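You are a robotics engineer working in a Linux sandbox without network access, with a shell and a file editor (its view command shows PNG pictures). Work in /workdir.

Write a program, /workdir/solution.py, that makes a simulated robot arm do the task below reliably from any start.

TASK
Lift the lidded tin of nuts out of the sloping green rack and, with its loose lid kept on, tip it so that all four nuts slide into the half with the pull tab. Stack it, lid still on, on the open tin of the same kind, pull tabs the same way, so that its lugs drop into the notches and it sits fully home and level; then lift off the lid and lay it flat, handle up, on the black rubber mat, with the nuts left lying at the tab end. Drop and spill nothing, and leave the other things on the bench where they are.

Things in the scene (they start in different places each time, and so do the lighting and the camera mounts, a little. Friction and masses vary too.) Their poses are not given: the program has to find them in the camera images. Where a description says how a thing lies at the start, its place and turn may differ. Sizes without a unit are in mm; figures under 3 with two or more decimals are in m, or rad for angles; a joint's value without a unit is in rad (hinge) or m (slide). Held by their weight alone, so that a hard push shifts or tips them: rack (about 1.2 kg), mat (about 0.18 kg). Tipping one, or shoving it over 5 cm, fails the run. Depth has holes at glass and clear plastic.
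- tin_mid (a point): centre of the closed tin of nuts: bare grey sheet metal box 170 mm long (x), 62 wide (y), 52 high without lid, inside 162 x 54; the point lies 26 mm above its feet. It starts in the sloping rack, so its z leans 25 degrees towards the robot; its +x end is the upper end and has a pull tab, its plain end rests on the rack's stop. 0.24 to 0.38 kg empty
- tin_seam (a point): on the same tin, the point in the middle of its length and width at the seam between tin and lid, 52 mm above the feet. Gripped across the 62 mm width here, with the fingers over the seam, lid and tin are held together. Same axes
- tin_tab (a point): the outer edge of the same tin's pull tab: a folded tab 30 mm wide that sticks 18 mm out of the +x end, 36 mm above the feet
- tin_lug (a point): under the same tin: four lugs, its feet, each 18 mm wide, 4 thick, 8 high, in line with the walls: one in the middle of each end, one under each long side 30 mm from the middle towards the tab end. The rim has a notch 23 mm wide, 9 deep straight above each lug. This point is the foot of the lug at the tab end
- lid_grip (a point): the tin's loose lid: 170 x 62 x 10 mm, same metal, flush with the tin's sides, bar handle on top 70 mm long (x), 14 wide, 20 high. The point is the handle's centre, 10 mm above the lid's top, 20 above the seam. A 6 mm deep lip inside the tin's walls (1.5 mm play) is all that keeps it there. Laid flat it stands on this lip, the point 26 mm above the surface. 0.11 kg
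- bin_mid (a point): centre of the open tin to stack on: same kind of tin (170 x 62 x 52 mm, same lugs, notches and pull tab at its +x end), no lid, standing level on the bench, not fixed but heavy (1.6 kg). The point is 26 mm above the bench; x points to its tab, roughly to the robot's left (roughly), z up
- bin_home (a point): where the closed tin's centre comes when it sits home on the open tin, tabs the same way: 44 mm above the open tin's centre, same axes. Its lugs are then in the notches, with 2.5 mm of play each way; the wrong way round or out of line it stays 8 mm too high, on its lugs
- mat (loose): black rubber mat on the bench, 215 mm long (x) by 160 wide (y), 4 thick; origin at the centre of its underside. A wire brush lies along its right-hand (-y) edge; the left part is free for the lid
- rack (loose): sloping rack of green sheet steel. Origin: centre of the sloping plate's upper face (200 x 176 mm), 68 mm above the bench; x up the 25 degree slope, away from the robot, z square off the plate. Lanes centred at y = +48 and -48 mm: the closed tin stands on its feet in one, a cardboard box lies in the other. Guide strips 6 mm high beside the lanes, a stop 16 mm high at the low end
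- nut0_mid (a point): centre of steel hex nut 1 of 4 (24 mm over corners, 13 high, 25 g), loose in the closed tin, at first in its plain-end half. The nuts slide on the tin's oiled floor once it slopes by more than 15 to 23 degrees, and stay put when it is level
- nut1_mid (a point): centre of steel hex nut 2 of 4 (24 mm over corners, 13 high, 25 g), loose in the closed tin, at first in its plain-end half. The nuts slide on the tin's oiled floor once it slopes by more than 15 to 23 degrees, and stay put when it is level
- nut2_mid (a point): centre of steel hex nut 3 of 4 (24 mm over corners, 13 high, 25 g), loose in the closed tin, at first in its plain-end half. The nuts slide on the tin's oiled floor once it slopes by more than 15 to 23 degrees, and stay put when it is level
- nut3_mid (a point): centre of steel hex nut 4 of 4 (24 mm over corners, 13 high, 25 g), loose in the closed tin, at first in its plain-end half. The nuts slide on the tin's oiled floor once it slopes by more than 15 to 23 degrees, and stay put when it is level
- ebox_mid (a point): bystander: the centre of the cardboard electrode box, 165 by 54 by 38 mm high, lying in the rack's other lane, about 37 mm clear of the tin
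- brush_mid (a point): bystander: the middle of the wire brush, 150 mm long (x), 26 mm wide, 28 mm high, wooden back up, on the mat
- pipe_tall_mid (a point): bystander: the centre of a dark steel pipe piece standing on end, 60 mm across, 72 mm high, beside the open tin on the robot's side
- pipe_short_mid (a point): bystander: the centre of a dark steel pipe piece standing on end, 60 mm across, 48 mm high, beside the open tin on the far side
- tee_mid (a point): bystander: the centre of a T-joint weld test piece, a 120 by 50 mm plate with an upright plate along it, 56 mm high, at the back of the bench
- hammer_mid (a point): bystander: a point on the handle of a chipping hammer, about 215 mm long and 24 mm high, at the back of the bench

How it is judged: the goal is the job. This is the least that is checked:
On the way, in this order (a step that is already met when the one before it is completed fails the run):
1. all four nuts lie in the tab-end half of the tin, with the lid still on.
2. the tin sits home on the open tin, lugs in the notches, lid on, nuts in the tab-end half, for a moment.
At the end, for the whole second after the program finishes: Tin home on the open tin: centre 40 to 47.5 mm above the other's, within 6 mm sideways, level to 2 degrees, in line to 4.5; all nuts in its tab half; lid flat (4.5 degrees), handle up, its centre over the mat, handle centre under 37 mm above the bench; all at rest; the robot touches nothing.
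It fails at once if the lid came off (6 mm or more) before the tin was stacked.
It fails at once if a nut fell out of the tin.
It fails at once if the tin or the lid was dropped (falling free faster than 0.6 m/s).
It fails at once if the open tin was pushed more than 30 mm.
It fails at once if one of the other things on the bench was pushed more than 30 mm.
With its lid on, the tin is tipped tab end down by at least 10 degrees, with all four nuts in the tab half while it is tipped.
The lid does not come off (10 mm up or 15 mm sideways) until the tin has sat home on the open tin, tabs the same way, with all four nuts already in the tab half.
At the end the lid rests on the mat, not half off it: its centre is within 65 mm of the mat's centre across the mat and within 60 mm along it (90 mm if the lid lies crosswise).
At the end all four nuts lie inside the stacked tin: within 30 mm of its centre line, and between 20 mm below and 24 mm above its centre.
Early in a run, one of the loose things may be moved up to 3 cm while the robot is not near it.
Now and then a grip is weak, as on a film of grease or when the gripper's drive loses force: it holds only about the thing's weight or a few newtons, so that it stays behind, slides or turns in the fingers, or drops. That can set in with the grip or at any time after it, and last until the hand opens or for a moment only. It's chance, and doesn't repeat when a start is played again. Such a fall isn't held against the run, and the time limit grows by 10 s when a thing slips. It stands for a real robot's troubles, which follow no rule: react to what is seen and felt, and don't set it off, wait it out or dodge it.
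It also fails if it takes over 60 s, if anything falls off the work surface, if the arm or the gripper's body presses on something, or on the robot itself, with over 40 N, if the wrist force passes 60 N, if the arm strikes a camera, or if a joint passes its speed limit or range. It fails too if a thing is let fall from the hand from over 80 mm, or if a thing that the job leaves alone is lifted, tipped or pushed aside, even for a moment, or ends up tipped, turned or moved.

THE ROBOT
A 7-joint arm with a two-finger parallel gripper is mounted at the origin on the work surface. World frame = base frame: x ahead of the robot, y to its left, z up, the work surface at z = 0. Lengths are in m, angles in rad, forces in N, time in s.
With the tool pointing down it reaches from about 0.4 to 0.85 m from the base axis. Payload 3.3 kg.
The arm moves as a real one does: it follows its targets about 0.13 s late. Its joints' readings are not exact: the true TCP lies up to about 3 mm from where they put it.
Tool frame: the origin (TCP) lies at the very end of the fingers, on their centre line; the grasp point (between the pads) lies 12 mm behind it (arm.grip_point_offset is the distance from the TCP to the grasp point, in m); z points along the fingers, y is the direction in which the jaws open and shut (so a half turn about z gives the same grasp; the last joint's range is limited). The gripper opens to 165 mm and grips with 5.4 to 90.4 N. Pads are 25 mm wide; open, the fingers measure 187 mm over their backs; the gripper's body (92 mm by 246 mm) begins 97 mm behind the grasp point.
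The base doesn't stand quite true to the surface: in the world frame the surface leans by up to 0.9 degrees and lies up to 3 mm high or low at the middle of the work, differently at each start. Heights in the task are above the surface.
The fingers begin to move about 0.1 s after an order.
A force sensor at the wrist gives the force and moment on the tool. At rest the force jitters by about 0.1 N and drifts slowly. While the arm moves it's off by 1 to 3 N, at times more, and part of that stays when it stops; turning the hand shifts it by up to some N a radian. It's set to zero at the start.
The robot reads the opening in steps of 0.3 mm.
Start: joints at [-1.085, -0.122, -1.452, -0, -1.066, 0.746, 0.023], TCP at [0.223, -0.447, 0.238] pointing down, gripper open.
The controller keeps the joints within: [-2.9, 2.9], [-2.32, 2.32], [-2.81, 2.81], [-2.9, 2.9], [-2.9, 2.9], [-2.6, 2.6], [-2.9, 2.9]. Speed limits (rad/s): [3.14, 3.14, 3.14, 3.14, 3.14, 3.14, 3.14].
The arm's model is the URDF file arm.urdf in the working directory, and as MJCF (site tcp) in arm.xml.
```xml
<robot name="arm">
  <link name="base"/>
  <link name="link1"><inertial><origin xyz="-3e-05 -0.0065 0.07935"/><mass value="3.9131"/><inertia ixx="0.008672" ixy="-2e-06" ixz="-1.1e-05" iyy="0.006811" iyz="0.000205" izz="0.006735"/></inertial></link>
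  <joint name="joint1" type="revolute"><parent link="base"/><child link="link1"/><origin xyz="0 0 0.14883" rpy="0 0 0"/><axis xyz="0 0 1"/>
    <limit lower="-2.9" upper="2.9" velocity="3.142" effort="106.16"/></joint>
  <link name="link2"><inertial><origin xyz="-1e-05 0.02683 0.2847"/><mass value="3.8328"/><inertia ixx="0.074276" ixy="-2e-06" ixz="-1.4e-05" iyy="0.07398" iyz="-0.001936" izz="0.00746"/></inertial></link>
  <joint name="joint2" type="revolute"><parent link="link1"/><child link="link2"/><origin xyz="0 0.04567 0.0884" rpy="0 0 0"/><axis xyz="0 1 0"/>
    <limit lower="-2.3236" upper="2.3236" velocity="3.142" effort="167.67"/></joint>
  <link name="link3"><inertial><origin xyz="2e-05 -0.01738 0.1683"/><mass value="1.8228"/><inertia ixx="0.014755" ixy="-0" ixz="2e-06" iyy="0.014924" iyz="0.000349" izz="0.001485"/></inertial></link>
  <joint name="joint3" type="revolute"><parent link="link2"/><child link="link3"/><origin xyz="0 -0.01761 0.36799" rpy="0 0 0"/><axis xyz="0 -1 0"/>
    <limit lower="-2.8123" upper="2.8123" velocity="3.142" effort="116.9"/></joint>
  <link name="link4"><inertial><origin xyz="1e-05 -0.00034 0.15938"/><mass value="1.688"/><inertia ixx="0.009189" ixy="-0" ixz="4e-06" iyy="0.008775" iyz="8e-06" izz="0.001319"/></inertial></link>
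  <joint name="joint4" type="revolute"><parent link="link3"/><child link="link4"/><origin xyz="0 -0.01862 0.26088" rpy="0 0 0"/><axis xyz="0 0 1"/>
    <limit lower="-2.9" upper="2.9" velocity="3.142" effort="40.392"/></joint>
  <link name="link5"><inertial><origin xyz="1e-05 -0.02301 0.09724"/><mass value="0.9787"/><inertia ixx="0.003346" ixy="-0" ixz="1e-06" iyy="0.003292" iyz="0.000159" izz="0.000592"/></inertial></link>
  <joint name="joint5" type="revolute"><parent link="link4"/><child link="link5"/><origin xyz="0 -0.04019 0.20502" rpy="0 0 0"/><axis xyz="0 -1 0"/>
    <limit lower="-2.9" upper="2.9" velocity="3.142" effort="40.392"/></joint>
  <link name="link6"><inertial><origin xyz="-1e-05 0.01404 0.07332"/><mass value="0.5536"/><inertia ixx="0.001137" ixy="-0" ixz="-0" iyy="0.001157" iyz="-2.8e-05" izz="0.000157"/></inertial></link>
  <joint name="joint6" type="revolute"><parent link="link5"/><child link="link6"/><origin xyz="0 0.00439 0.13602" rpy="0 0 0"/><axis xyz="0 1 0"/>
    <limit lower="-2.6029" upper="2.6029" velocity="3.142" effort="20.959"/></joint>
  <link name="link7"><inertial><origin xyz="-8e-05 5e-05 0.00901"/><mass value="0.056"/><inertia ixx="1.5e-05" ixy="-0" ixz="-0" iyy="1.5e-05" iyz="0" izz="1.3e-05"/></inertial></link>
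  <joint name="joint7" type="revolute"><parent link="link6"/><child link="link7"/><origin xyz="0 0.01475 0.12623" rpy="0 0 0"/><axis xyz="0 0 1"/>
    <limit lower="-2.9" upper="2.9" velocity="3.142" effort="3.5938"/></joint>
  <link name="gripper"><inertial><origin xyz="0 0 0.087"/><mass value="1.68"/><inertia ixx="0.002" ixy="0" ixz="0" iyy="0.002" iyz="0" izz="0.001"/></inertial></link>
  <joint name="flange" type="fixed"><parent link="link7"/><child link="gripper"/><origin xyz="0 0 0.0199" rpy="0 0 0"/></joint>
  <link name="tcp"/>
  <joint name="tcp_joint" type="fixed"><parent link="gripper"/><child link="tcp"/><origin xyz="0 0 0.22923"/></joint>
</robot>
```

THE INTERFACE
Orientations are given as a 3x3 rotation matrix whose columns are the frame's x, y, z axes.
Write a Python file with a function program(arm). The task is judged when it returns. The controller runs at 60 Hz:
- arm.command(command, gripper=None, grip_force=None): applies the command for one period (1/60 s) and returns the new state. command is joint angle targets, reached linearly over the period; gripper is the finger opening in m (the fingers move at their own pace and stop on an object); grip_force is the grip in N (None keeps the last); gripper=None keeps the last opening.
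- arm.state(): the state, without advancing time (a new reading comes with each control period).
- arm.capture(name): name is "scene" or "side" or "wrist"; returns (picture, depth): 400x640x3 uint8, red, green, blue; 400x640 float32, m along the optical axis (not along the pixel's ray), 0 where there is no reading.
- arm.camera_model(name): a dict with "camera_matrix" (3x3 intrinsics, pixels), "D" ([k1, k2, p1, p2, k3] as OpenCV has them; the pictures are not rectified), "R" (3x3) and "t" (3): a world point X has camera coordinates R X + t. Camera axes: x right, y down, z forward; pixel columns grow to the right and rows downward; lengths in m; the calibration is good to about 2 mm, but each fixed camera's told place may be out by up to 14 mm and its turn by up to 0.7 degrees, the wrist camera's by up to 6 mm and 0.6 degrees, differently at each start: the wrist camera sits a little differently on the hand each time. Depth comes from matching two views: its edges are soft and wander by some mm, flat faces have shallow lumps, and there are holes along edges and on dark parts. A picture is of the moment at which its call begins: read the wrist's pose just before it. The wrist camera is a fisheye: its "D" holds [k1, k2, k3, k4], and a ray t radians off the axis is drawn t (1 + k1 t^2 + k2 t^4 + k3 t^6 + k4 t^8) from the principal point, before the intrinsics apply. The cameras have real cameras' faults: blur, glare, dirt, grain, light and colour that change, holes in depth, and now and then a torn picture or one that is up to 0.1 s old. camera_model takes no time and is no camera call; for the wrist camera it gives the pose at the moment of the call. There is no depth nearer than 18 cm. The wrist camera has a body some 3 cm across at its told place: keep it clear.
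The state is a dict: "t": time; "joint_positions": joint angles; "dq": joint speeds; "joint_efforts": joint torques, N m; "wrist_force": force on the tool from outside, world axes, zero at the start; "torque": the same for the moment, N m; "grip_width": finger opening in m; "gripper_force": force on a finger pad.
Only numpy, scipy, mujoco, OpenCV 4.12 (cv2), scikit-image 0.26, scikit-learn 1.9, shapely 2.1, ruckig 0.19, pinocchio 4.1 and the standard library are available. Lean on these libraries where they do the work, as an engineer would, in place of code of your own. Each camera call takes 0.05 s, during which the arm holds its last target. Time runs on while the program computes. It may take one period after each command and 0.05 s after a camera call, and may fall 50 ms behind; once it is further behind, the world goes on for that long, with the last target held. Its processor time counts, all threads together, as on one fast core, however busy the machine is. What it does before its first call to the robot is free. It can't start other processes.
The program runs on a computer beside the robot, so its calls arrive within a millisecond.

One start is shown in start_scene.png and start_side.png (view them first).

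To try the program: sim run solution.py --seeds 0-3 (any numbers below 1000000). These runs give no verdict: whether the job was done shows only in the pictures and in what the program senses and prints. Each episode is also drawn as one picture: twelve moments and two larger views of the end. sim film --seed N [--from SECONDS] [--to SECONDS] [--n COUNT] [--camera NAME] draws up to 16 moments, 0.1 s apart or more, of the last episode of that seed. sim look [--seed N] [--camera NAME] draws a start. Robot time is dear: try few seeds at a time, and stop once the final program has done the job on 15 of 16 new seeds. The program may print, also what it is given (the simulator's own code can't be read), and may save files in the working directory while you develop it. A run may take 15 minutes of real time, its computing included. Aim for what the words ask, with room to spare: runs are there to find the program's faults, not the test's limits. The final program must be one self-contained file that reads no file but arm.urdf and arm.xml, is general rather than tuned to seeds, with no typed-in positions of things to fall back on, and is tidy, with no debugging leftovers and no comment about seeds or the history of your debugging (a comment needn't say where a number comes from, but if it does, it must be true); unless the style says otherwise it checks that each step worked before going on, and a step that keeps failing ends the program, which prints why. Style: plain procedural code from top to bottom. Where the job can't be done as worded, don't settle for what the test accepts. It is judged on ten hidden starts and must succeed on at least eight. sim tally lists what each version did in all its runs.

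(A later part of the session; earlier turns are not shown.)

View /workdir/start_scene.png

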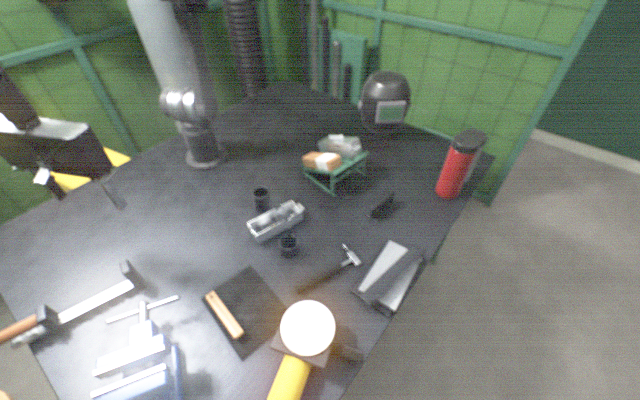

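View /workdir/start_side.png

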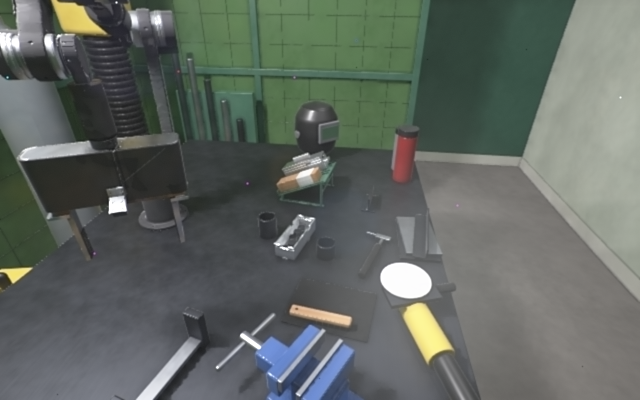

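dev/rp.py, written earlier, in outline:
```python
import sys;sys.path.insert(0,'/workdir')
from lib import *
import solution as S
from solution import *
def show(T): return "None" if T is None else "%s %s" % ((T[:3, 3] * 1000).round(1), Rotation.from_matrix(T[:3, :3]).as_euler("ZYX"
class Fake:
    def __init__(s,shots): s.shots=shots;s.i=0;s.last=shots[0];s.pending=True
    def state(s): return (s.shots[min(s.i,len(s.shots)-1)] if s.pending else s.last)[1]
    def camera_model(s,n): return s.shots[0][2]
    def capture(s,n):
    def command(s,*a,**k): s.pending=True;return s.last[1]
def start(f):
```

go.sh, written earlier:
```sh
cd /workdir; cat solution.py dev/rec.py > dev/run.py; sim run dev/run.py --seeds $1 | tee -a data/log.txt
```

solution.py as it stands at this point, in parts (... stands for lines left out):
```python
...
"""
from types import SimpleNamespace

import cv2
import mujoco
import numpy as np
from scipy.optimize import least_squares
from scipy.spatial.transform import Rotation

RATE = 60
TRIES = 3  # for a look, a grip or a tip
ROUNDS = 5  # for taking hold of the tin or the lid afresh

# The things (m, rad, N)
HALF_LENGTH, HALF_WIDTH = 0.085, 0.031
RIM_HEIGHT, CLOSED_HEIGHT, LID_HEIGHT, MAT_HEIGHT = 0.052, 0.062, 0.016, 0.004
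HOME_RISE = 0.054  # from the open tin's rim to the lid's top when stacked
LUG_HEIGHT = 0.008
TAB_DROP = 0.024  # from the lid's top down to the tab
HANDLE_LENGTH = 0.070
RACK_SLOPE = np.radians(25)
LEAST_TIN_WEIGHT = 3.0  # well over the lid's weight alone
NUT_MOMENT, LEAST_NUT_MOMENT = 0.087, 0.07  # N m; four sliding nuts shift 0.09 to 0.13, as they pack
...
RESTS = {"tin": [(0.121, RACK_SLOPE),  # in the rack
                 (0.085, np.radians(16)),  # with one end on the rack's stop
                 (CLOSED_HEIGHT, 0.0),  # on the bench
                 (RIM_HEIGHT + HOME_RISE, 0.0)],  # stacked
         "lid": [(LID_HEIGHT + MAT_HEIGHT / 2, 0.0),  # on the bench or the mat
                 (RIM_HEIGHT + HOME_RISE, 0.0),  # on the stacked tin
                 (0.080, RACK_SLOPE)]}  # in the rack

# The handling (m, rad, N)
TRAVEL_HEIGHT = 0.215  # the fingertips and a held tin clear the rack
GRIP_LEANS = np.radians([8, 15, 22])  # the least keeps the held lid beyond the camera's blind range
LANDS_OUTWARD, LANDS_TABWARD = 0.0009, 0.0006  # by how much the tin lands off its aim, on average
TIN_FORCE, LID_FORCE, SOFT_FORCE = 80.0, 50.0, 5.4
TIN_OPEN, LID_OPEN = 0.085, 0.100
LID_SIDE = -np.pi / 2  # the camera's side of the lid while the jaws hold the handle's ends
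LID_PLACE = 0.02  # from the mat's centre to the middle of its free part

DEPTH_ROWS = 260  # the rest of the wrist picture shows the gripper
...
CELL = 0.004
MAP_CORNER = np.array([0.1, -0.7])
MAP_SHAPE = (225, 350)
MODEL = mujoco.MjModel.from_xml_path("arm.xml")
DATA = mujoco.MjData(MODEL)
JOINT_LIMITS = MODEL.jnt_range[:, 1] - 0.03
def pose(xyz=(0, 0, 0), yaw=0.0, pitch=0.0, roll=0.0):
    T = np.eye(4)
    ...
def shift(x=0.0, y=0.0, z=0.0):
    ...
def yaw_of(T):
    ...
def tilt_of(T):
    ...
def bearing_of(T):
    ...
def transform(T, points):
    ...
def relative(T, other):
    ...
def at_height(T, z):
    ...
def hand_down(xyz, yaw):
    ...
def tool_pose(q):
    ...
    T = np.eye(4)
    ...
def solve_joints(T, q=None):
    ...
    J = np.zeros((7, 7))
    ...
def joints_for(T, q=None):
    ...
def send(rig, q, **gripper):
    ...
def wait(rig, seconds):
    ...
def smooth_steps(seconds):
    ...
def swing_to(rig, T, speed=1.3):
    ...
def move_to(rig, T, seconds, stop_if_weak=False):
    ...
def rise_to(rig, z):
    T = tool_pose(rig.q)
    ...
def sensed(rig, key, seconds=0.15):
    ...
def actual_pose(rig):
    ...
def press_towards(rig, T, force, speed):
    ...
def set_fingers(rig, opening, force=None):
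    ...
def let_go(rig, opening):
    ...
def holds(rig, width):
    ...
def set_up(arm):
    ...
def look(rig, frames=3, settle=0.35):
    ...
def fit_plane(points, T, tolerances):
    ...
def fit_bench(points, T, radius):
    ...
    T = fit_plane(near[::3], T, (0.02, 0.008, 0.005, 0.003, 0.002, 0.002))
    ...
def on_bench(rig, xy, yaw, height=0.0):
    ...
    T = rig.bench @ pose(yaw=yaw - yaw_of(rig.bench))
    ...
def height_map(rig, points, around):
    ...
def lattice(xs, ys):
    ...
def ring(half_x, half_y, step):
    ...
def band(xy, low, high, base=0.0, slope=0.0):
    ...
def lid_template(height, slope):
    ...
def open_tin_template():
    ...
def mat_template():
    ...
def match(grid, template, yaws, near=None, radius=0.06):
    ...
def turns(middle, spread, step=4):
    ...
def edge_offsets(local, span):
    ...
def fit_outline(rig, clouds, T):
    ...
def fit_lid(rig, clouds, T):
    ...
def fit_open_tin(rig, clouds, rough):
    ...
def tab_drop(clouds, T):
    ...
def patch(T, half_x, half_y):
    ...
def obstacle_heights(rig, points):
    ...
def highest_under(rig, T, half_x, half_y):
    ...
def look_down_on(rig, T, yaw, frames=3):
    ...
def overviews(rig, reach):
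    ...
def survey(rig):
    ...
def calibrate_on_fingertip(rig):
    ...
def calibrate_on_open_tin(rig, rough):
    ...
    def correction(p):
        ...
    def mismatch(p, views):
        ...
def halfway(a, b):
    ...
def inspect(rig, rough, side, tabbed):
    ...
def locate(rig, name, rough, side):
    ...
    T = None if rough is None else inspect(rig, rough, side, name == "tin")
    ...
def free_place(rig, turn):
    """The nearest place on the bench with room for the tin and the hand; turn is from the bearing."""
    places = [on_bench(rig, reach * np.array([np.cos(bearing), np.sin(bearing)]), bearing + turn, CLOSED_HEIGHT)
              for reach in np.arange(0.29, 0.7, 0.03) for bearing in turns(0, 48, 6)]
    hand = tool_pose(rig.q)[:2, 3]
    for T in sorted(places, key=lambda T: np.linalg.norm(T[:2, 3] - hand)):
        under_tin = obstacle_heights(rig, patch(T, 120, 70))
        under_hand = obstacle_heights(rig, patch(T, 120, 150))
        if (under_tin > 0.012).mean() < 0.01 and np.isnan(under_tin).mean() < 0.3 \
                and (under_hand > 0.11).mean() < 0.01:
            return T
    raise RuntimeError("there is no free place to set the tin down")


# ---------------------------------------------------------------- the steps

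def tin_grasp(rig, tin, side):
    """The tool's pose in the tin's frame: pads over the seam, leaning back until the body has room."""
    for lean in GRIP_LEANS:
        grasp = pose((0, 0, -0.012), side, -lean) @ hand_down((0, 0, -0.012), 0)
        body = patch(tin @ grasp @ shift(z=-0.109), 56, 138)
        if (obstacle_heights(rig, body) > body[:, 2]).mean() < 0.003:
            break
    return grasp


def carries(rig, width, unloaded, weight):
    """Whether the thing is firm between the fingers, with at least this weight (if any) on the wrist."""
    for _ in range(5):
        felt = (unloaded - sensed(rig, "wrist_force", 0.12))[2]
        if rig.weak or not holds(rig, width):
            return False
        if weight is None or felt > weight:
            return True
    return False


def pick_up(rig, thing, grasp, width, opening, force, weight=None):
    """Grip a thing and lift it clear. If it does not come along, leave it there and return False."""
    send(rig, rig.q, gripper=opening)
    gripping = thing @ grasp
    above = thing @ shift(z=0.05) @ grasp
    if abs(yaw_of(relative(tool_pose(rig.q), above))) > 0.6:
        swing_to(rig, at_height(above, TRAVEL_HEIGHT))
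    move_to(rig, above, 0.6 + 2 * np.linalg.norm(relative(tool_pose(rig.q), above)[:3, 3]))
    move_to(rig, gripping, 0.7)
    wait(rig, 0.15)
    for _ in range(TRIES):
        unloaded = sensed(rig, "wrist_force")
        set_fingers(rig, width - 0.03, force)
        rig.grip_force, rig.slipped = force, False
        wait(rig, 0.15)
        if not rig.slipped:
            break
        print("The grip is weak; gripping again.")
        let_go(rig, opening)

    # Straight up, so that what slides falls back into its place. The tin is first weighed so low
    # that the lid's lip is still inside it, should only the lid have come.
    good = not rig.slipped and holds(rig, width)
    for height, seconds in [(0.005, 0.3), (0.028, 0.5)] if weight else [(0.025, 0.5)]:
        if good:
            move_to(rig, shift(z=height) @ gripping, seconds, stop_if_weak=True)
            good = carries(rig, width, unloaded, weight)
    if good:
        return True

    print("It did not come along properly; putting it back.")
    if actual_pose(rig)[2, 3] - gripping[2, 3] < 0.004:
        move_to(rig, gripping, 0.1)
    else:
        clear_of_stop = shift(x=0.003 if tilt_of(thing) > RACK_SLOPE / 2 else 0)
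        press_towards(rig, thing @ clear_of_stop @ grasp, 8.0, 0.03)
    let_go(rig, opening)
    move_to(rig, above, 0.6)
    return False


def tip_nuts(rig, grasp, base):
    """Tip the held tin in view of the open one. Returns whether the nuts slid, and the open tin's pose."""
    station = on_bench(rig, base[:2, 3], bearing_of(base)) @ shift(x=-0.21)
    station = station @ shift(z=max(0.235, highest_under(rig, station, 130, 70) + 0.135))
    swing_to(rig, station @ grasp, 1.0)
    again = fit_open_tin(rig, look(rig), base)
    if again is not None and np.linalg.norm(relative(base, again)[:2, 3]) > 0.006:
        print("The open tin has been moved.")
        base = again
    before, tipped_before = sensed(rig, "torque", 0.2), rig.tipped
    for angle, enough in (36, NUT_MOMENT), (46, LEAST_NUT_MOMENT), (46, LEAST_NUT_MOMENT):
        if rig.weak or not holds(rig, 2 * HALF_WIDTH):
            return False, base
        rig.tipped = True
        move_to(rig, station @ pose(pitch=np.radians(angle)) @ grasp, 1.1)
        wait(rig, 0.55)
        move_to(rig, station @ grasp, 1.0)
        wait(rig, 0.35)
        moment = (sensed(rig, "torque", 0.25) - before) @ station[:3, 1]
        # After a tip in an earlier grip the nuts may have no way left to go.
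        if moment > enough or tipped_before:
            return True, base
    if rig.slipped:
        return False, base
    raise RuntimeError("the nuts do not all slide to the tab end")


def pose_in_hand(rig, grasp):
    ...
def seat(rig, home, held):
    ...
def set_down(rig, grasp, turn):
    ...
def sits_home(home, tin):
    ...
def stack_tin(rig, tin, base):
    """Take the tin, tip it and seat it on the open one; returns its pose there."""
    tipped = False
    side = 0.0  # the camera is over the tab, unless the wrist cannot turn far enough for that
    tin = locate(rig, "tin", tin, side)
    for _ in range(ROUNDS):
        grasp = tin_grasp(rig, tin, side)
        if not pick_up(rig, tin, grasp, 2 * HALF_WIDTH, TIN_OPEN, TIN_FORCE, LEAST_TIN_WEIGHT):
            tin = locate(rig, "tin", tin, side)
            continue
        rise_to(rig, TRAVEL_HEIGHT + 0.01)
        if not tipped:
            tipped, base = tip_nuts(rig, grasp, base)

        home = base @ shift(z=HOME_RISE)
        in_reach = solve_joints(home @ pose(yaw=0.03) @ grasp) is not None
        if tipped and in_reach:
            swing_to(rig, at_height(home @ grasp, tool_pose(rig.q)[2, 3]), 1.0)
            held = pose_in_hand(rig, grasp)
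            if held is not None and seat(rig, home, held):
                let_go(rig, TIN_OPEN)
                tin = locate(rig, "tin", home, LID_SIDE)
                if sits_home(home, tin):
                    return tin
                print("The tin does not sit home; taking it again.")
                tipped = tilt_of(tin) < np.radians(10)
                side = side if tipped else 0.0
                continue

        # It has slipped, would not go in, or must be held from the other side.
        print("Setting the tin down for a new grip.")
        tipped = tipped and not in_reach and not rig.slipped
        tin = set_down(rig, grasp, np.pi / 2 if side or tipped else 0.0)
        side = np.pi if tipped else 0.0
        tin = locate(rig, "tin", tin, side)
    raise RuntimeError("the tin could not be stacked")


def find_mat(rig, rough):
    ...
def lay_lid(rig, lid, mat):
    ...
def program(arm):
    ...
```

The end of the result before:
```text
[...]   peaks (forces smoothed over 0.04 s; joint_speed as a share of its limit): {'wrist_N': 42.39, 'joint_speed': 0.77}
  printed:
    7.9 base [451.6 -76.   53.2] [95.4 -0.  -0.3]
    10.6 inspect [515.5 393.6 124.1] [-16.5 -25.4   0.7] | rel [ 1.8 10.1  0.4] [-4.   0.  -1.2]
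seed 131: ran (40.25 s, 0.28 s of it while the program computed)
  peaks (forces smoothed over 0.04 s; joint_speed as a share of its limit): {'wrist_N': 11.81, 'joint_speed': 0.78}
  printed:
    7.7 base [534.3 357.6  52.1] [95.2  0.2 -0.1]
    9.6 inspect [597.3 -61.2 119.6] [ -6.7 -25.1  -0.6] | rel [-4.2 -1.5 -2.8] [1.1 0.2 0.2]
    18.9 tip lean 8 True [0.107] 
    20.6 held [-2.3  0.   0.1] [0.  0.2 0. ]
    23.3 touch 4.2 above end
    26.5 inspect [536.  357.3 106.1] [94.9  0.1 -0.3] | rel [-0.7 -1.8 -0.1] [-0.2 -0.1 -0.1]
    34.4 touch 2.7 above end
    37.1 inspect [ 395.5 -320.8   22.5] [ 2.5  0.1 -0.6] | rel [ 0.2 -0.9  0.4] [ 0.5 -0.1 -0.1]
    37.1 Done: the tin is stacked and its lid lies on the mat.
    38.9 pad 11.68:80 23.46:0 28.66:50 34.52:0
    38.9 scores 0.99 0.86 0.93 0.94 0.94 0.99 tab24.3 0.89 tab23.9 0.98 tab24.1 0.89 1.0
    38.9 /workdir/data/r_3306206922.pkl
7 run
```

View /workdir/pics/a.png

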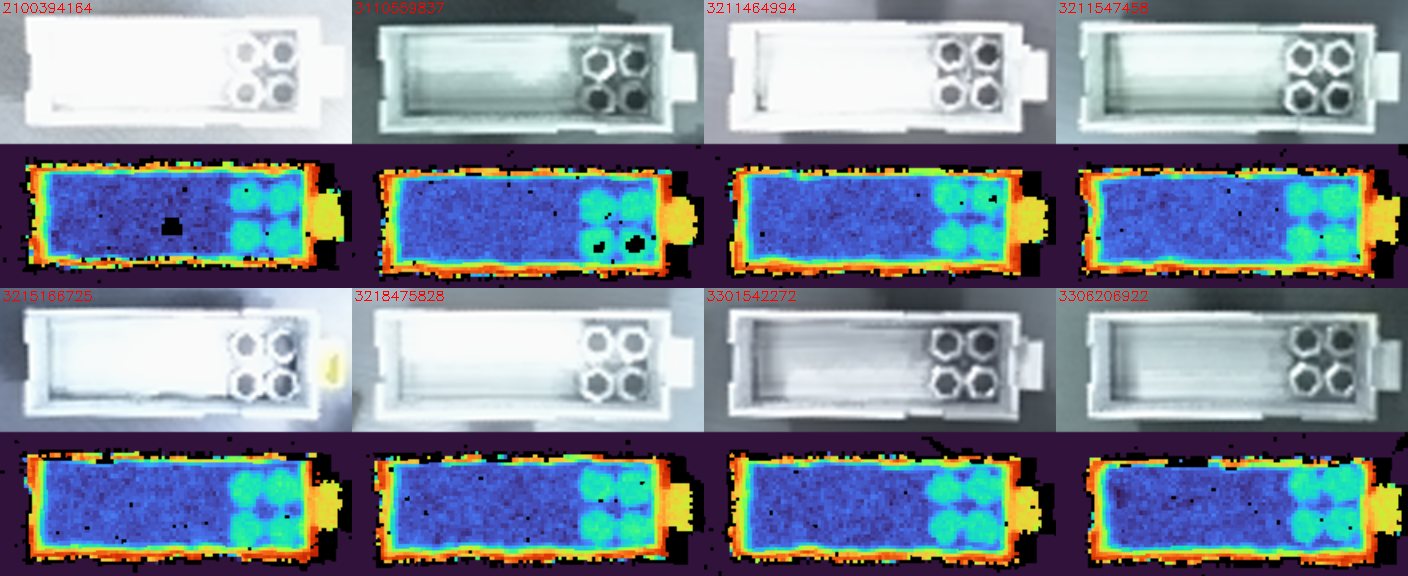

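```bash
cd /workdir; cat > dev/h2.py <<'E'
from rp import *
from scipy.spatial import cKDTree
P=np.load('data/helmet.npy');P=P[cKDTree(P).query(P,10)[0][:,-1]<.008];print(len(P),P.min(0),P.max(0))
for z in (.13,.16,.19,.21,.23,.25,.265):
    print(z,[ (lambda Q:len(Q)>3 and round(float(np.sort(Q[:,1])[2]),3))(P[(abs(P[:,2]-z)<.006)&(abs(P[:,0]-x)<.006)]) for x in np.arange(.38,.63,.03)])
def sd(L,lo,hi):
    d=np.maximum(np.array(lo)-L,L-np.array(hi));return np.linalg.norm(np.maximum(d,0),axis=1)+np.minimum(d.max(1),0)
for xyz,yaw in (((.5155,.3936,.124),-16.5),((.4647,.386,.113),-14),((.52,.40,.12),15),((.56,.40,.12),-25)):
  tin=pose(xyz,np.radians(yaw),-RACK_SLOPE);print(xyz,yaw)
  for lean in (-45,-35,-25,-15,0,8,22,35):
    r=[]
    for dx in (-.05,-.025,0,.025,.05):
        T=tin@pose((dx,0,-.012),0,-np.radians(lean))@hand_down((0,0,-.012),0);L=transform(np.linalg.inv(T),P)
        r.append(np.sort(sd(L,[-.046,-.123,-.23],[.046,.123,-.109]))[3]*1000)
    print(lean,np.round(r))
E
python3 dev/h2.py; sim film --seed 130 --from 10.6 --to 11.8 --n 4 --camera scene
```

```bash
cd /workdir; ls -t pics/film_*_130.png | head -1 | xargs -I{} cp {} pics/a.png
```

View /workdir/pics/a.png

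```text
7290 [0.3822 0.4997 0.12  ] [0.6856 1.3504 0.2556]
0.13 [False, 0.533, 0.519, 0.514, 0.502, False, False, False, False]
0.16 [False, 0.531, 0.517, 0.513, 0.504, False, False, False, False]
0.19 [False, 0.541, 0.524, 0.516, 0.508, 0.528, 0.556, False, False]
0.21 [False, 0.548, 0.531, 0.524, 0.531, 0.547, 0.584, False, False]
0.23 [False, 0.564, 0.543, 0.542, 0.543, 0.563, False, False, False]
0.25 [False, 0.602, 0.569, 0.562, 0.575, False, False, False, False]
0.265 [False, False, False, False, False, False, False, False, False]
(0.5155, 0.3936, 0.124) -16.5
-45 [ 4. 19. 39. 60. 81.]
-35 [-3.  8. 25. 45. 66.]
-25 [-10.  -1.  13.  30.  51.]
-15 [-14.  -7.   1.  16.  36.]
0 [-18. -16. -10.  -1.  14.]
8 [-18. -19. -15.  -7.   3.]
22 [-20. -21. -21. -17. -12.]
35 [-20. -22. -24. -22. -20.]
(0.4647, 0.386, 0.113) -14
-45 [-0.  4. 17. 34. 51.]
-35 [ 1.  4. 13. 25. 41.]
-25 [ 1.  3.  8. 16. 29.]
-15 [ 2.  3.  4. 10. 18.]
0 [3. 3. 3. 3. 6.]
8 [5. 4. 2. 1. 3.]
22 [9. 5. 2. 1. 0.]
35 [14.  6.  3.  0. -1.]
(0.52, 0.4, 0.12) 15
-45 [-12.  -2.   7.  18.  28.]
-35 [-9.  1.  7. 15. 21.]
-25 [ 0.  2.  7. 13. 18.]
-15 [ 3.  4.  7. 11. 14.]
0 [13. 10. 10. 10. 10.]
8 [22. 13. 11. 10.  8.]
22 [37. 24. 15. 10.  7.]
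35 [46. 35. 23. 13.  7.]
(0.56, 0.4, 0.12) -25
-45 [ 23.  46.  70.  93. 117.]
-35 [  9.  30.  53.  77. 100.]
-25 [-3. 14. 36. 59. 83.]
-15 [-13.   0.  19.  42.  65.]
0 [-30. -18.  -4.  16.  39.]
8 [-39. -27. -14.   3.  25.]
22 [-46. -45. -35. -22.  -9.]
35 [-45. -46. -46. -43. -30.]
picture: /workdir/pics/part_3_130.png
```

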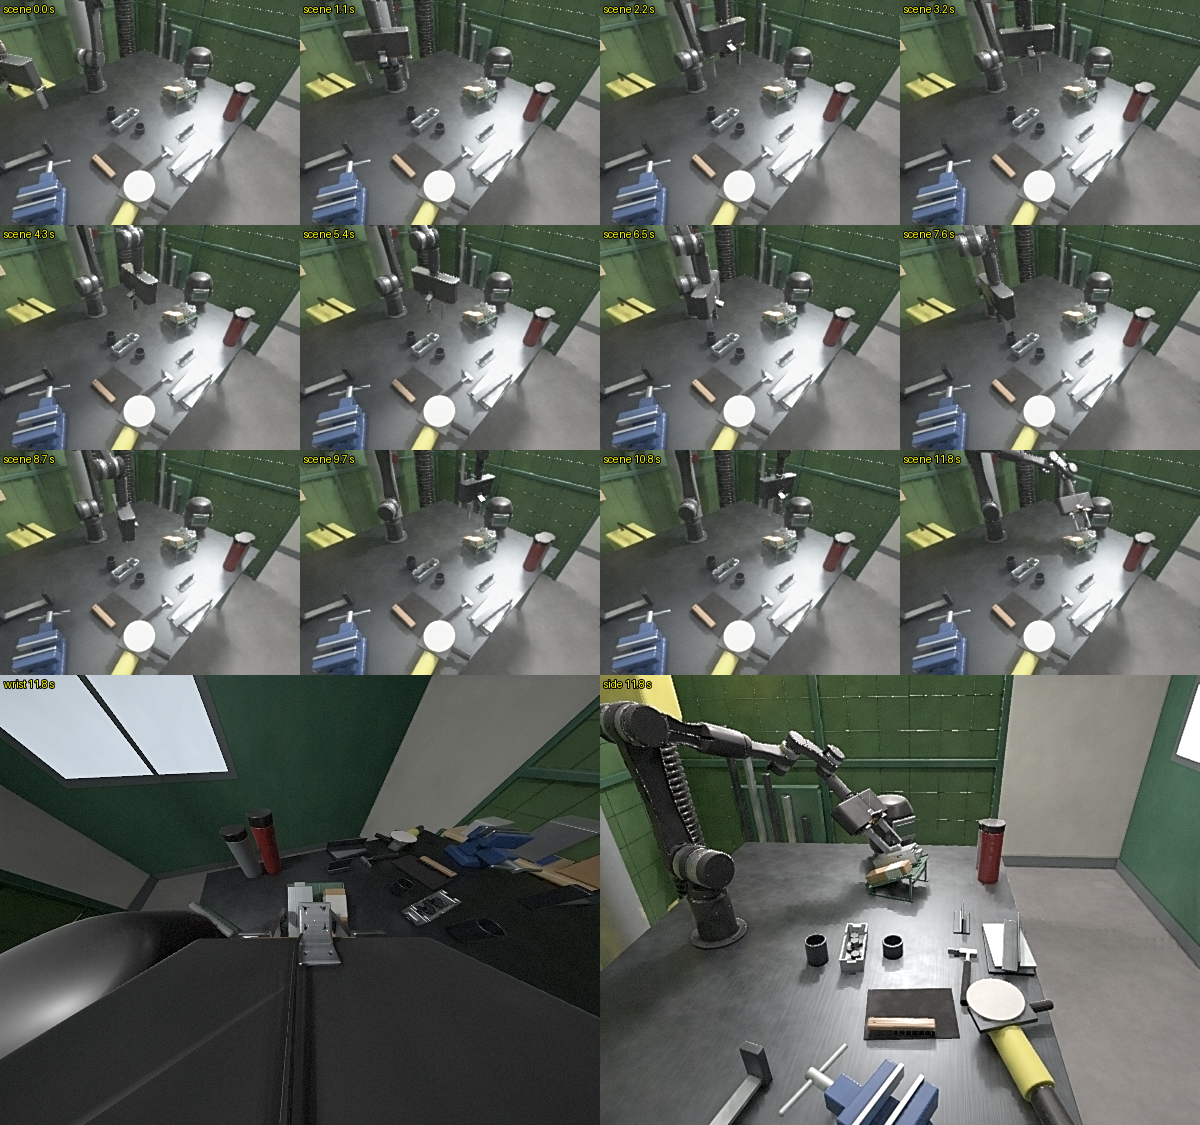

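```bash
cd /workdir; python3 - <<'E'
s=open('solution.py').read()
def rep(a,b,n=1):
    global s
    assert s.count(a)==n,(a,s.count(a))
    s=s.replace(a,b)
rep("GRIP_LEANS = np.radians([8, 15, 22])  # the least keeps the held lid beyond the camera's blind range\n",
'''# Grips on the tin: (lean away from the tab, place along the tin). The first keeps the held lid just
# beyond the camera's blind range; the others only serve to fetch the tin from beside something tall.
TIN_GRIPS = [(np.radians(8), 0.0), (np.radians(30), -0.025), (np.radians(-25), 0.0), (np.radians(-35), 0.03)]
''')
rep(s[s.index("def tin_grasp"):s.index("def carries")],'''def body_clearance(rig, tool):
    """How far the underside of the gripper's body stays from the tall things on the bench."""
    heights = cv2.medianBlur(np.nan_to_num(rig.obstacles), 5)
    cells = np.argwhere(heights > 0.1)
    underside = transform(tool, np.insert(ring(46, 123, 12), 2, -0.109, axis=1))
    beside = cdist(underside[:, :2], cells * CELL + MAP_CORNER)
    above = np.maximum(0.0, underside[:, 2:] - heights[tuple(cells.T)])
    return np.hypot(beside, above).min(initial=np.inf)


def tin_grasp(rig, tin, side):
    """The tool's pose in the tin's frame, pads over the seam, and whether the grip will do for the job."""
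    grasps = [pose((along, 0, -0.012), side, -lean) @ hand_down((0, 0, -0.012), 0) for lean, along in TIN_GRIPS]
    if body_clearance(rig, tin @ grasps[0]) > 0.015:
        return grasps[0], True
    rooms = [body_clearance(rig, tin @ grasp) for grasp in grasps]
    if max(rooms) < 0.003:
        raise RuntimeError("there is no room for the gripper at the tin")
    return grasps[np.argmax(rooms)], np.argmax(rooms) == 0


''')
rep("from scipy.spatial.transform","from scipy.spatial.distance import cdist\nfrom scipy.spatial.transform")
rep("        grasp = tin_grasp(rig, tin, side)","        grasp, usable = tin_grasp(rig, tin, side)")
rep("        if not tipped:\n            tipped, base","        if usable and not tipped:\n            tipped, base")
rep("        if tipped and in_reach:","        if usable and tipped and in_reach:")
rep("# It has slipped, would not go in, or must be held from the other side.","# It has slipped, would not go in, or must be held another way.")
rep("    above = thing @ shift(z=0.05) @ grasp","    above = shift(z=0.055) @ gripping")
rep("patch(T, 120, 150)","patch(T, 150, 150)")
rep("bearing_of(base)) @ shift(x=-0.21)","bearing_of(base))\n    station = station @ shift(x=-min(0.21, np.hypot(*base[:2, 3]) - 0.25))")
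open('solution.py','w').write(s)
E
cat >> dev/rec.py <<'E'
_wrap("body_clearance", lambda r, *a: _sc.append("room%.0f" % (r * 1000)))
E
bash dev/go.sh 130-130; bash dev/go.sh 112-112
```

```text
seed 130: ran (52.13 s, 0.42 s of it while the program computed)
  peaks (forces smoothed over 0.04 s; joint_speed as a share of its limit): {'wrist_N': 12.91, 'joint_speed': 0.77}
  printed:
    7.9 base [451.7 -76.   52.9] [95.5 -0.  -0.3]
    10.6 inspect [515.3 393.6 123.7] [-16.5 -25.4   0.8] | rel [ 1.4 10.   0.1] [-4.   0.  -1.1]
    14.6 Setting the tin down for a new grip.
    18.5 touch 6.6 above end
    21.3 inspect [295.3 325.6  65.8] [48.3 -0.8  0.2] | rel [-0.4 -1.5  1.3] [ 0.3 -0.2  0.3]
    30.9 tip lean 8 True [0.094] 
    33.4 held [-1.9  0.  -1.1] [0.  0.2 0. ]
    36.0 touch 4.9 above end
    39.1 inspect [452.2 -78.4 107. ] [95.7  0.1 -0.3] | rel [-2.4 -0.6  0.2] [ 0.2  0.1 -0.1]
    46.4 touch 3.1 above end
    49.1 inspect [ 619.1 -269.1   20.5] [ 4.1 -0.1 -0. ] | rel [ 0.4 -1.1  0.3] [ 0.1  0.  -0. ]
    49.1 Done: the tin is stacked and its lid lies on the mat.
    50.7 pad 12.72:81 18.65:0 23.43:80 36.13:0 41.22:50 46.55:0
    50.7 scores 0.87 0.88 0.89 0.93 0.97 0.93 tab24.2 room1 room1 room1 room2 room40 1.0 tab24.2 room101 0.93 tab23.9 0.97 tab24.0 0.86 1.0
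    50.7 /workdir/data/r_3507916960.pkl
1 run
seed 112: ran (50.84 s, 0.31 s of it while the program computed)
  peaks (forces smoothed over 0.04 s; joint_speed as a share of its limit): {'wrist_N': 12.07, 'joint_speed': 0.78}
  printed:
    7.7 base [616.6  24.5  48.6] [64.6  0.2 -1. ]
    10.4 inspect [464.7 386.  113. ] [-14.1 -26.   -0.3] | rel [-1.3  6.  -0.5] [1.5 0.  0.9]
    14.6 Setting the tin down for a new grip.
    18.5 touch 6.0 above end
    21.3 inspect [346.1 152.4  55.8] [24.  -0.8 -0.8] | rel [-1.8 -1.6  0.8] [ 0.  -0.  -0.1]
    30.4 tip lean 8 True [0.096] 
    32.2 held [-2.5  0.  -1.1] [0.  0.1 0. ]
    34.8 touch 5.4 above end
    38.0 inspect [616.8  24.3 103.3] [64.6  0.2 -1.1] | rel [-0.3 -1.2  0.7] [ 0.  0. -0.]
    45.4 touch 3.7 above end
    48.0 inspect [ 532.5 -336.9   19.2] [10.1 -0.5 -1.2] | rel [ 0.  -0.8  0.7] [ 0.1 -0.1 -0.3]
    48.0 Done: the tin is stacked and its lid lies on the mat.
    49.5 pad 12.60:81 18.62:0 23.44:81 34.91:0 40.12:50 45.52:0
    49.5 scores 0.82 0.89 0.9 0.94 0.95 0.93 tab24.1 room1 room1 room1 room2 room20 1.0 tab24.1 room117 0.86 tab24.0 0.96 tab23.9 0.88 1.0
    49.5 /workdir/data/r_3631079054.pkl
1 run
```

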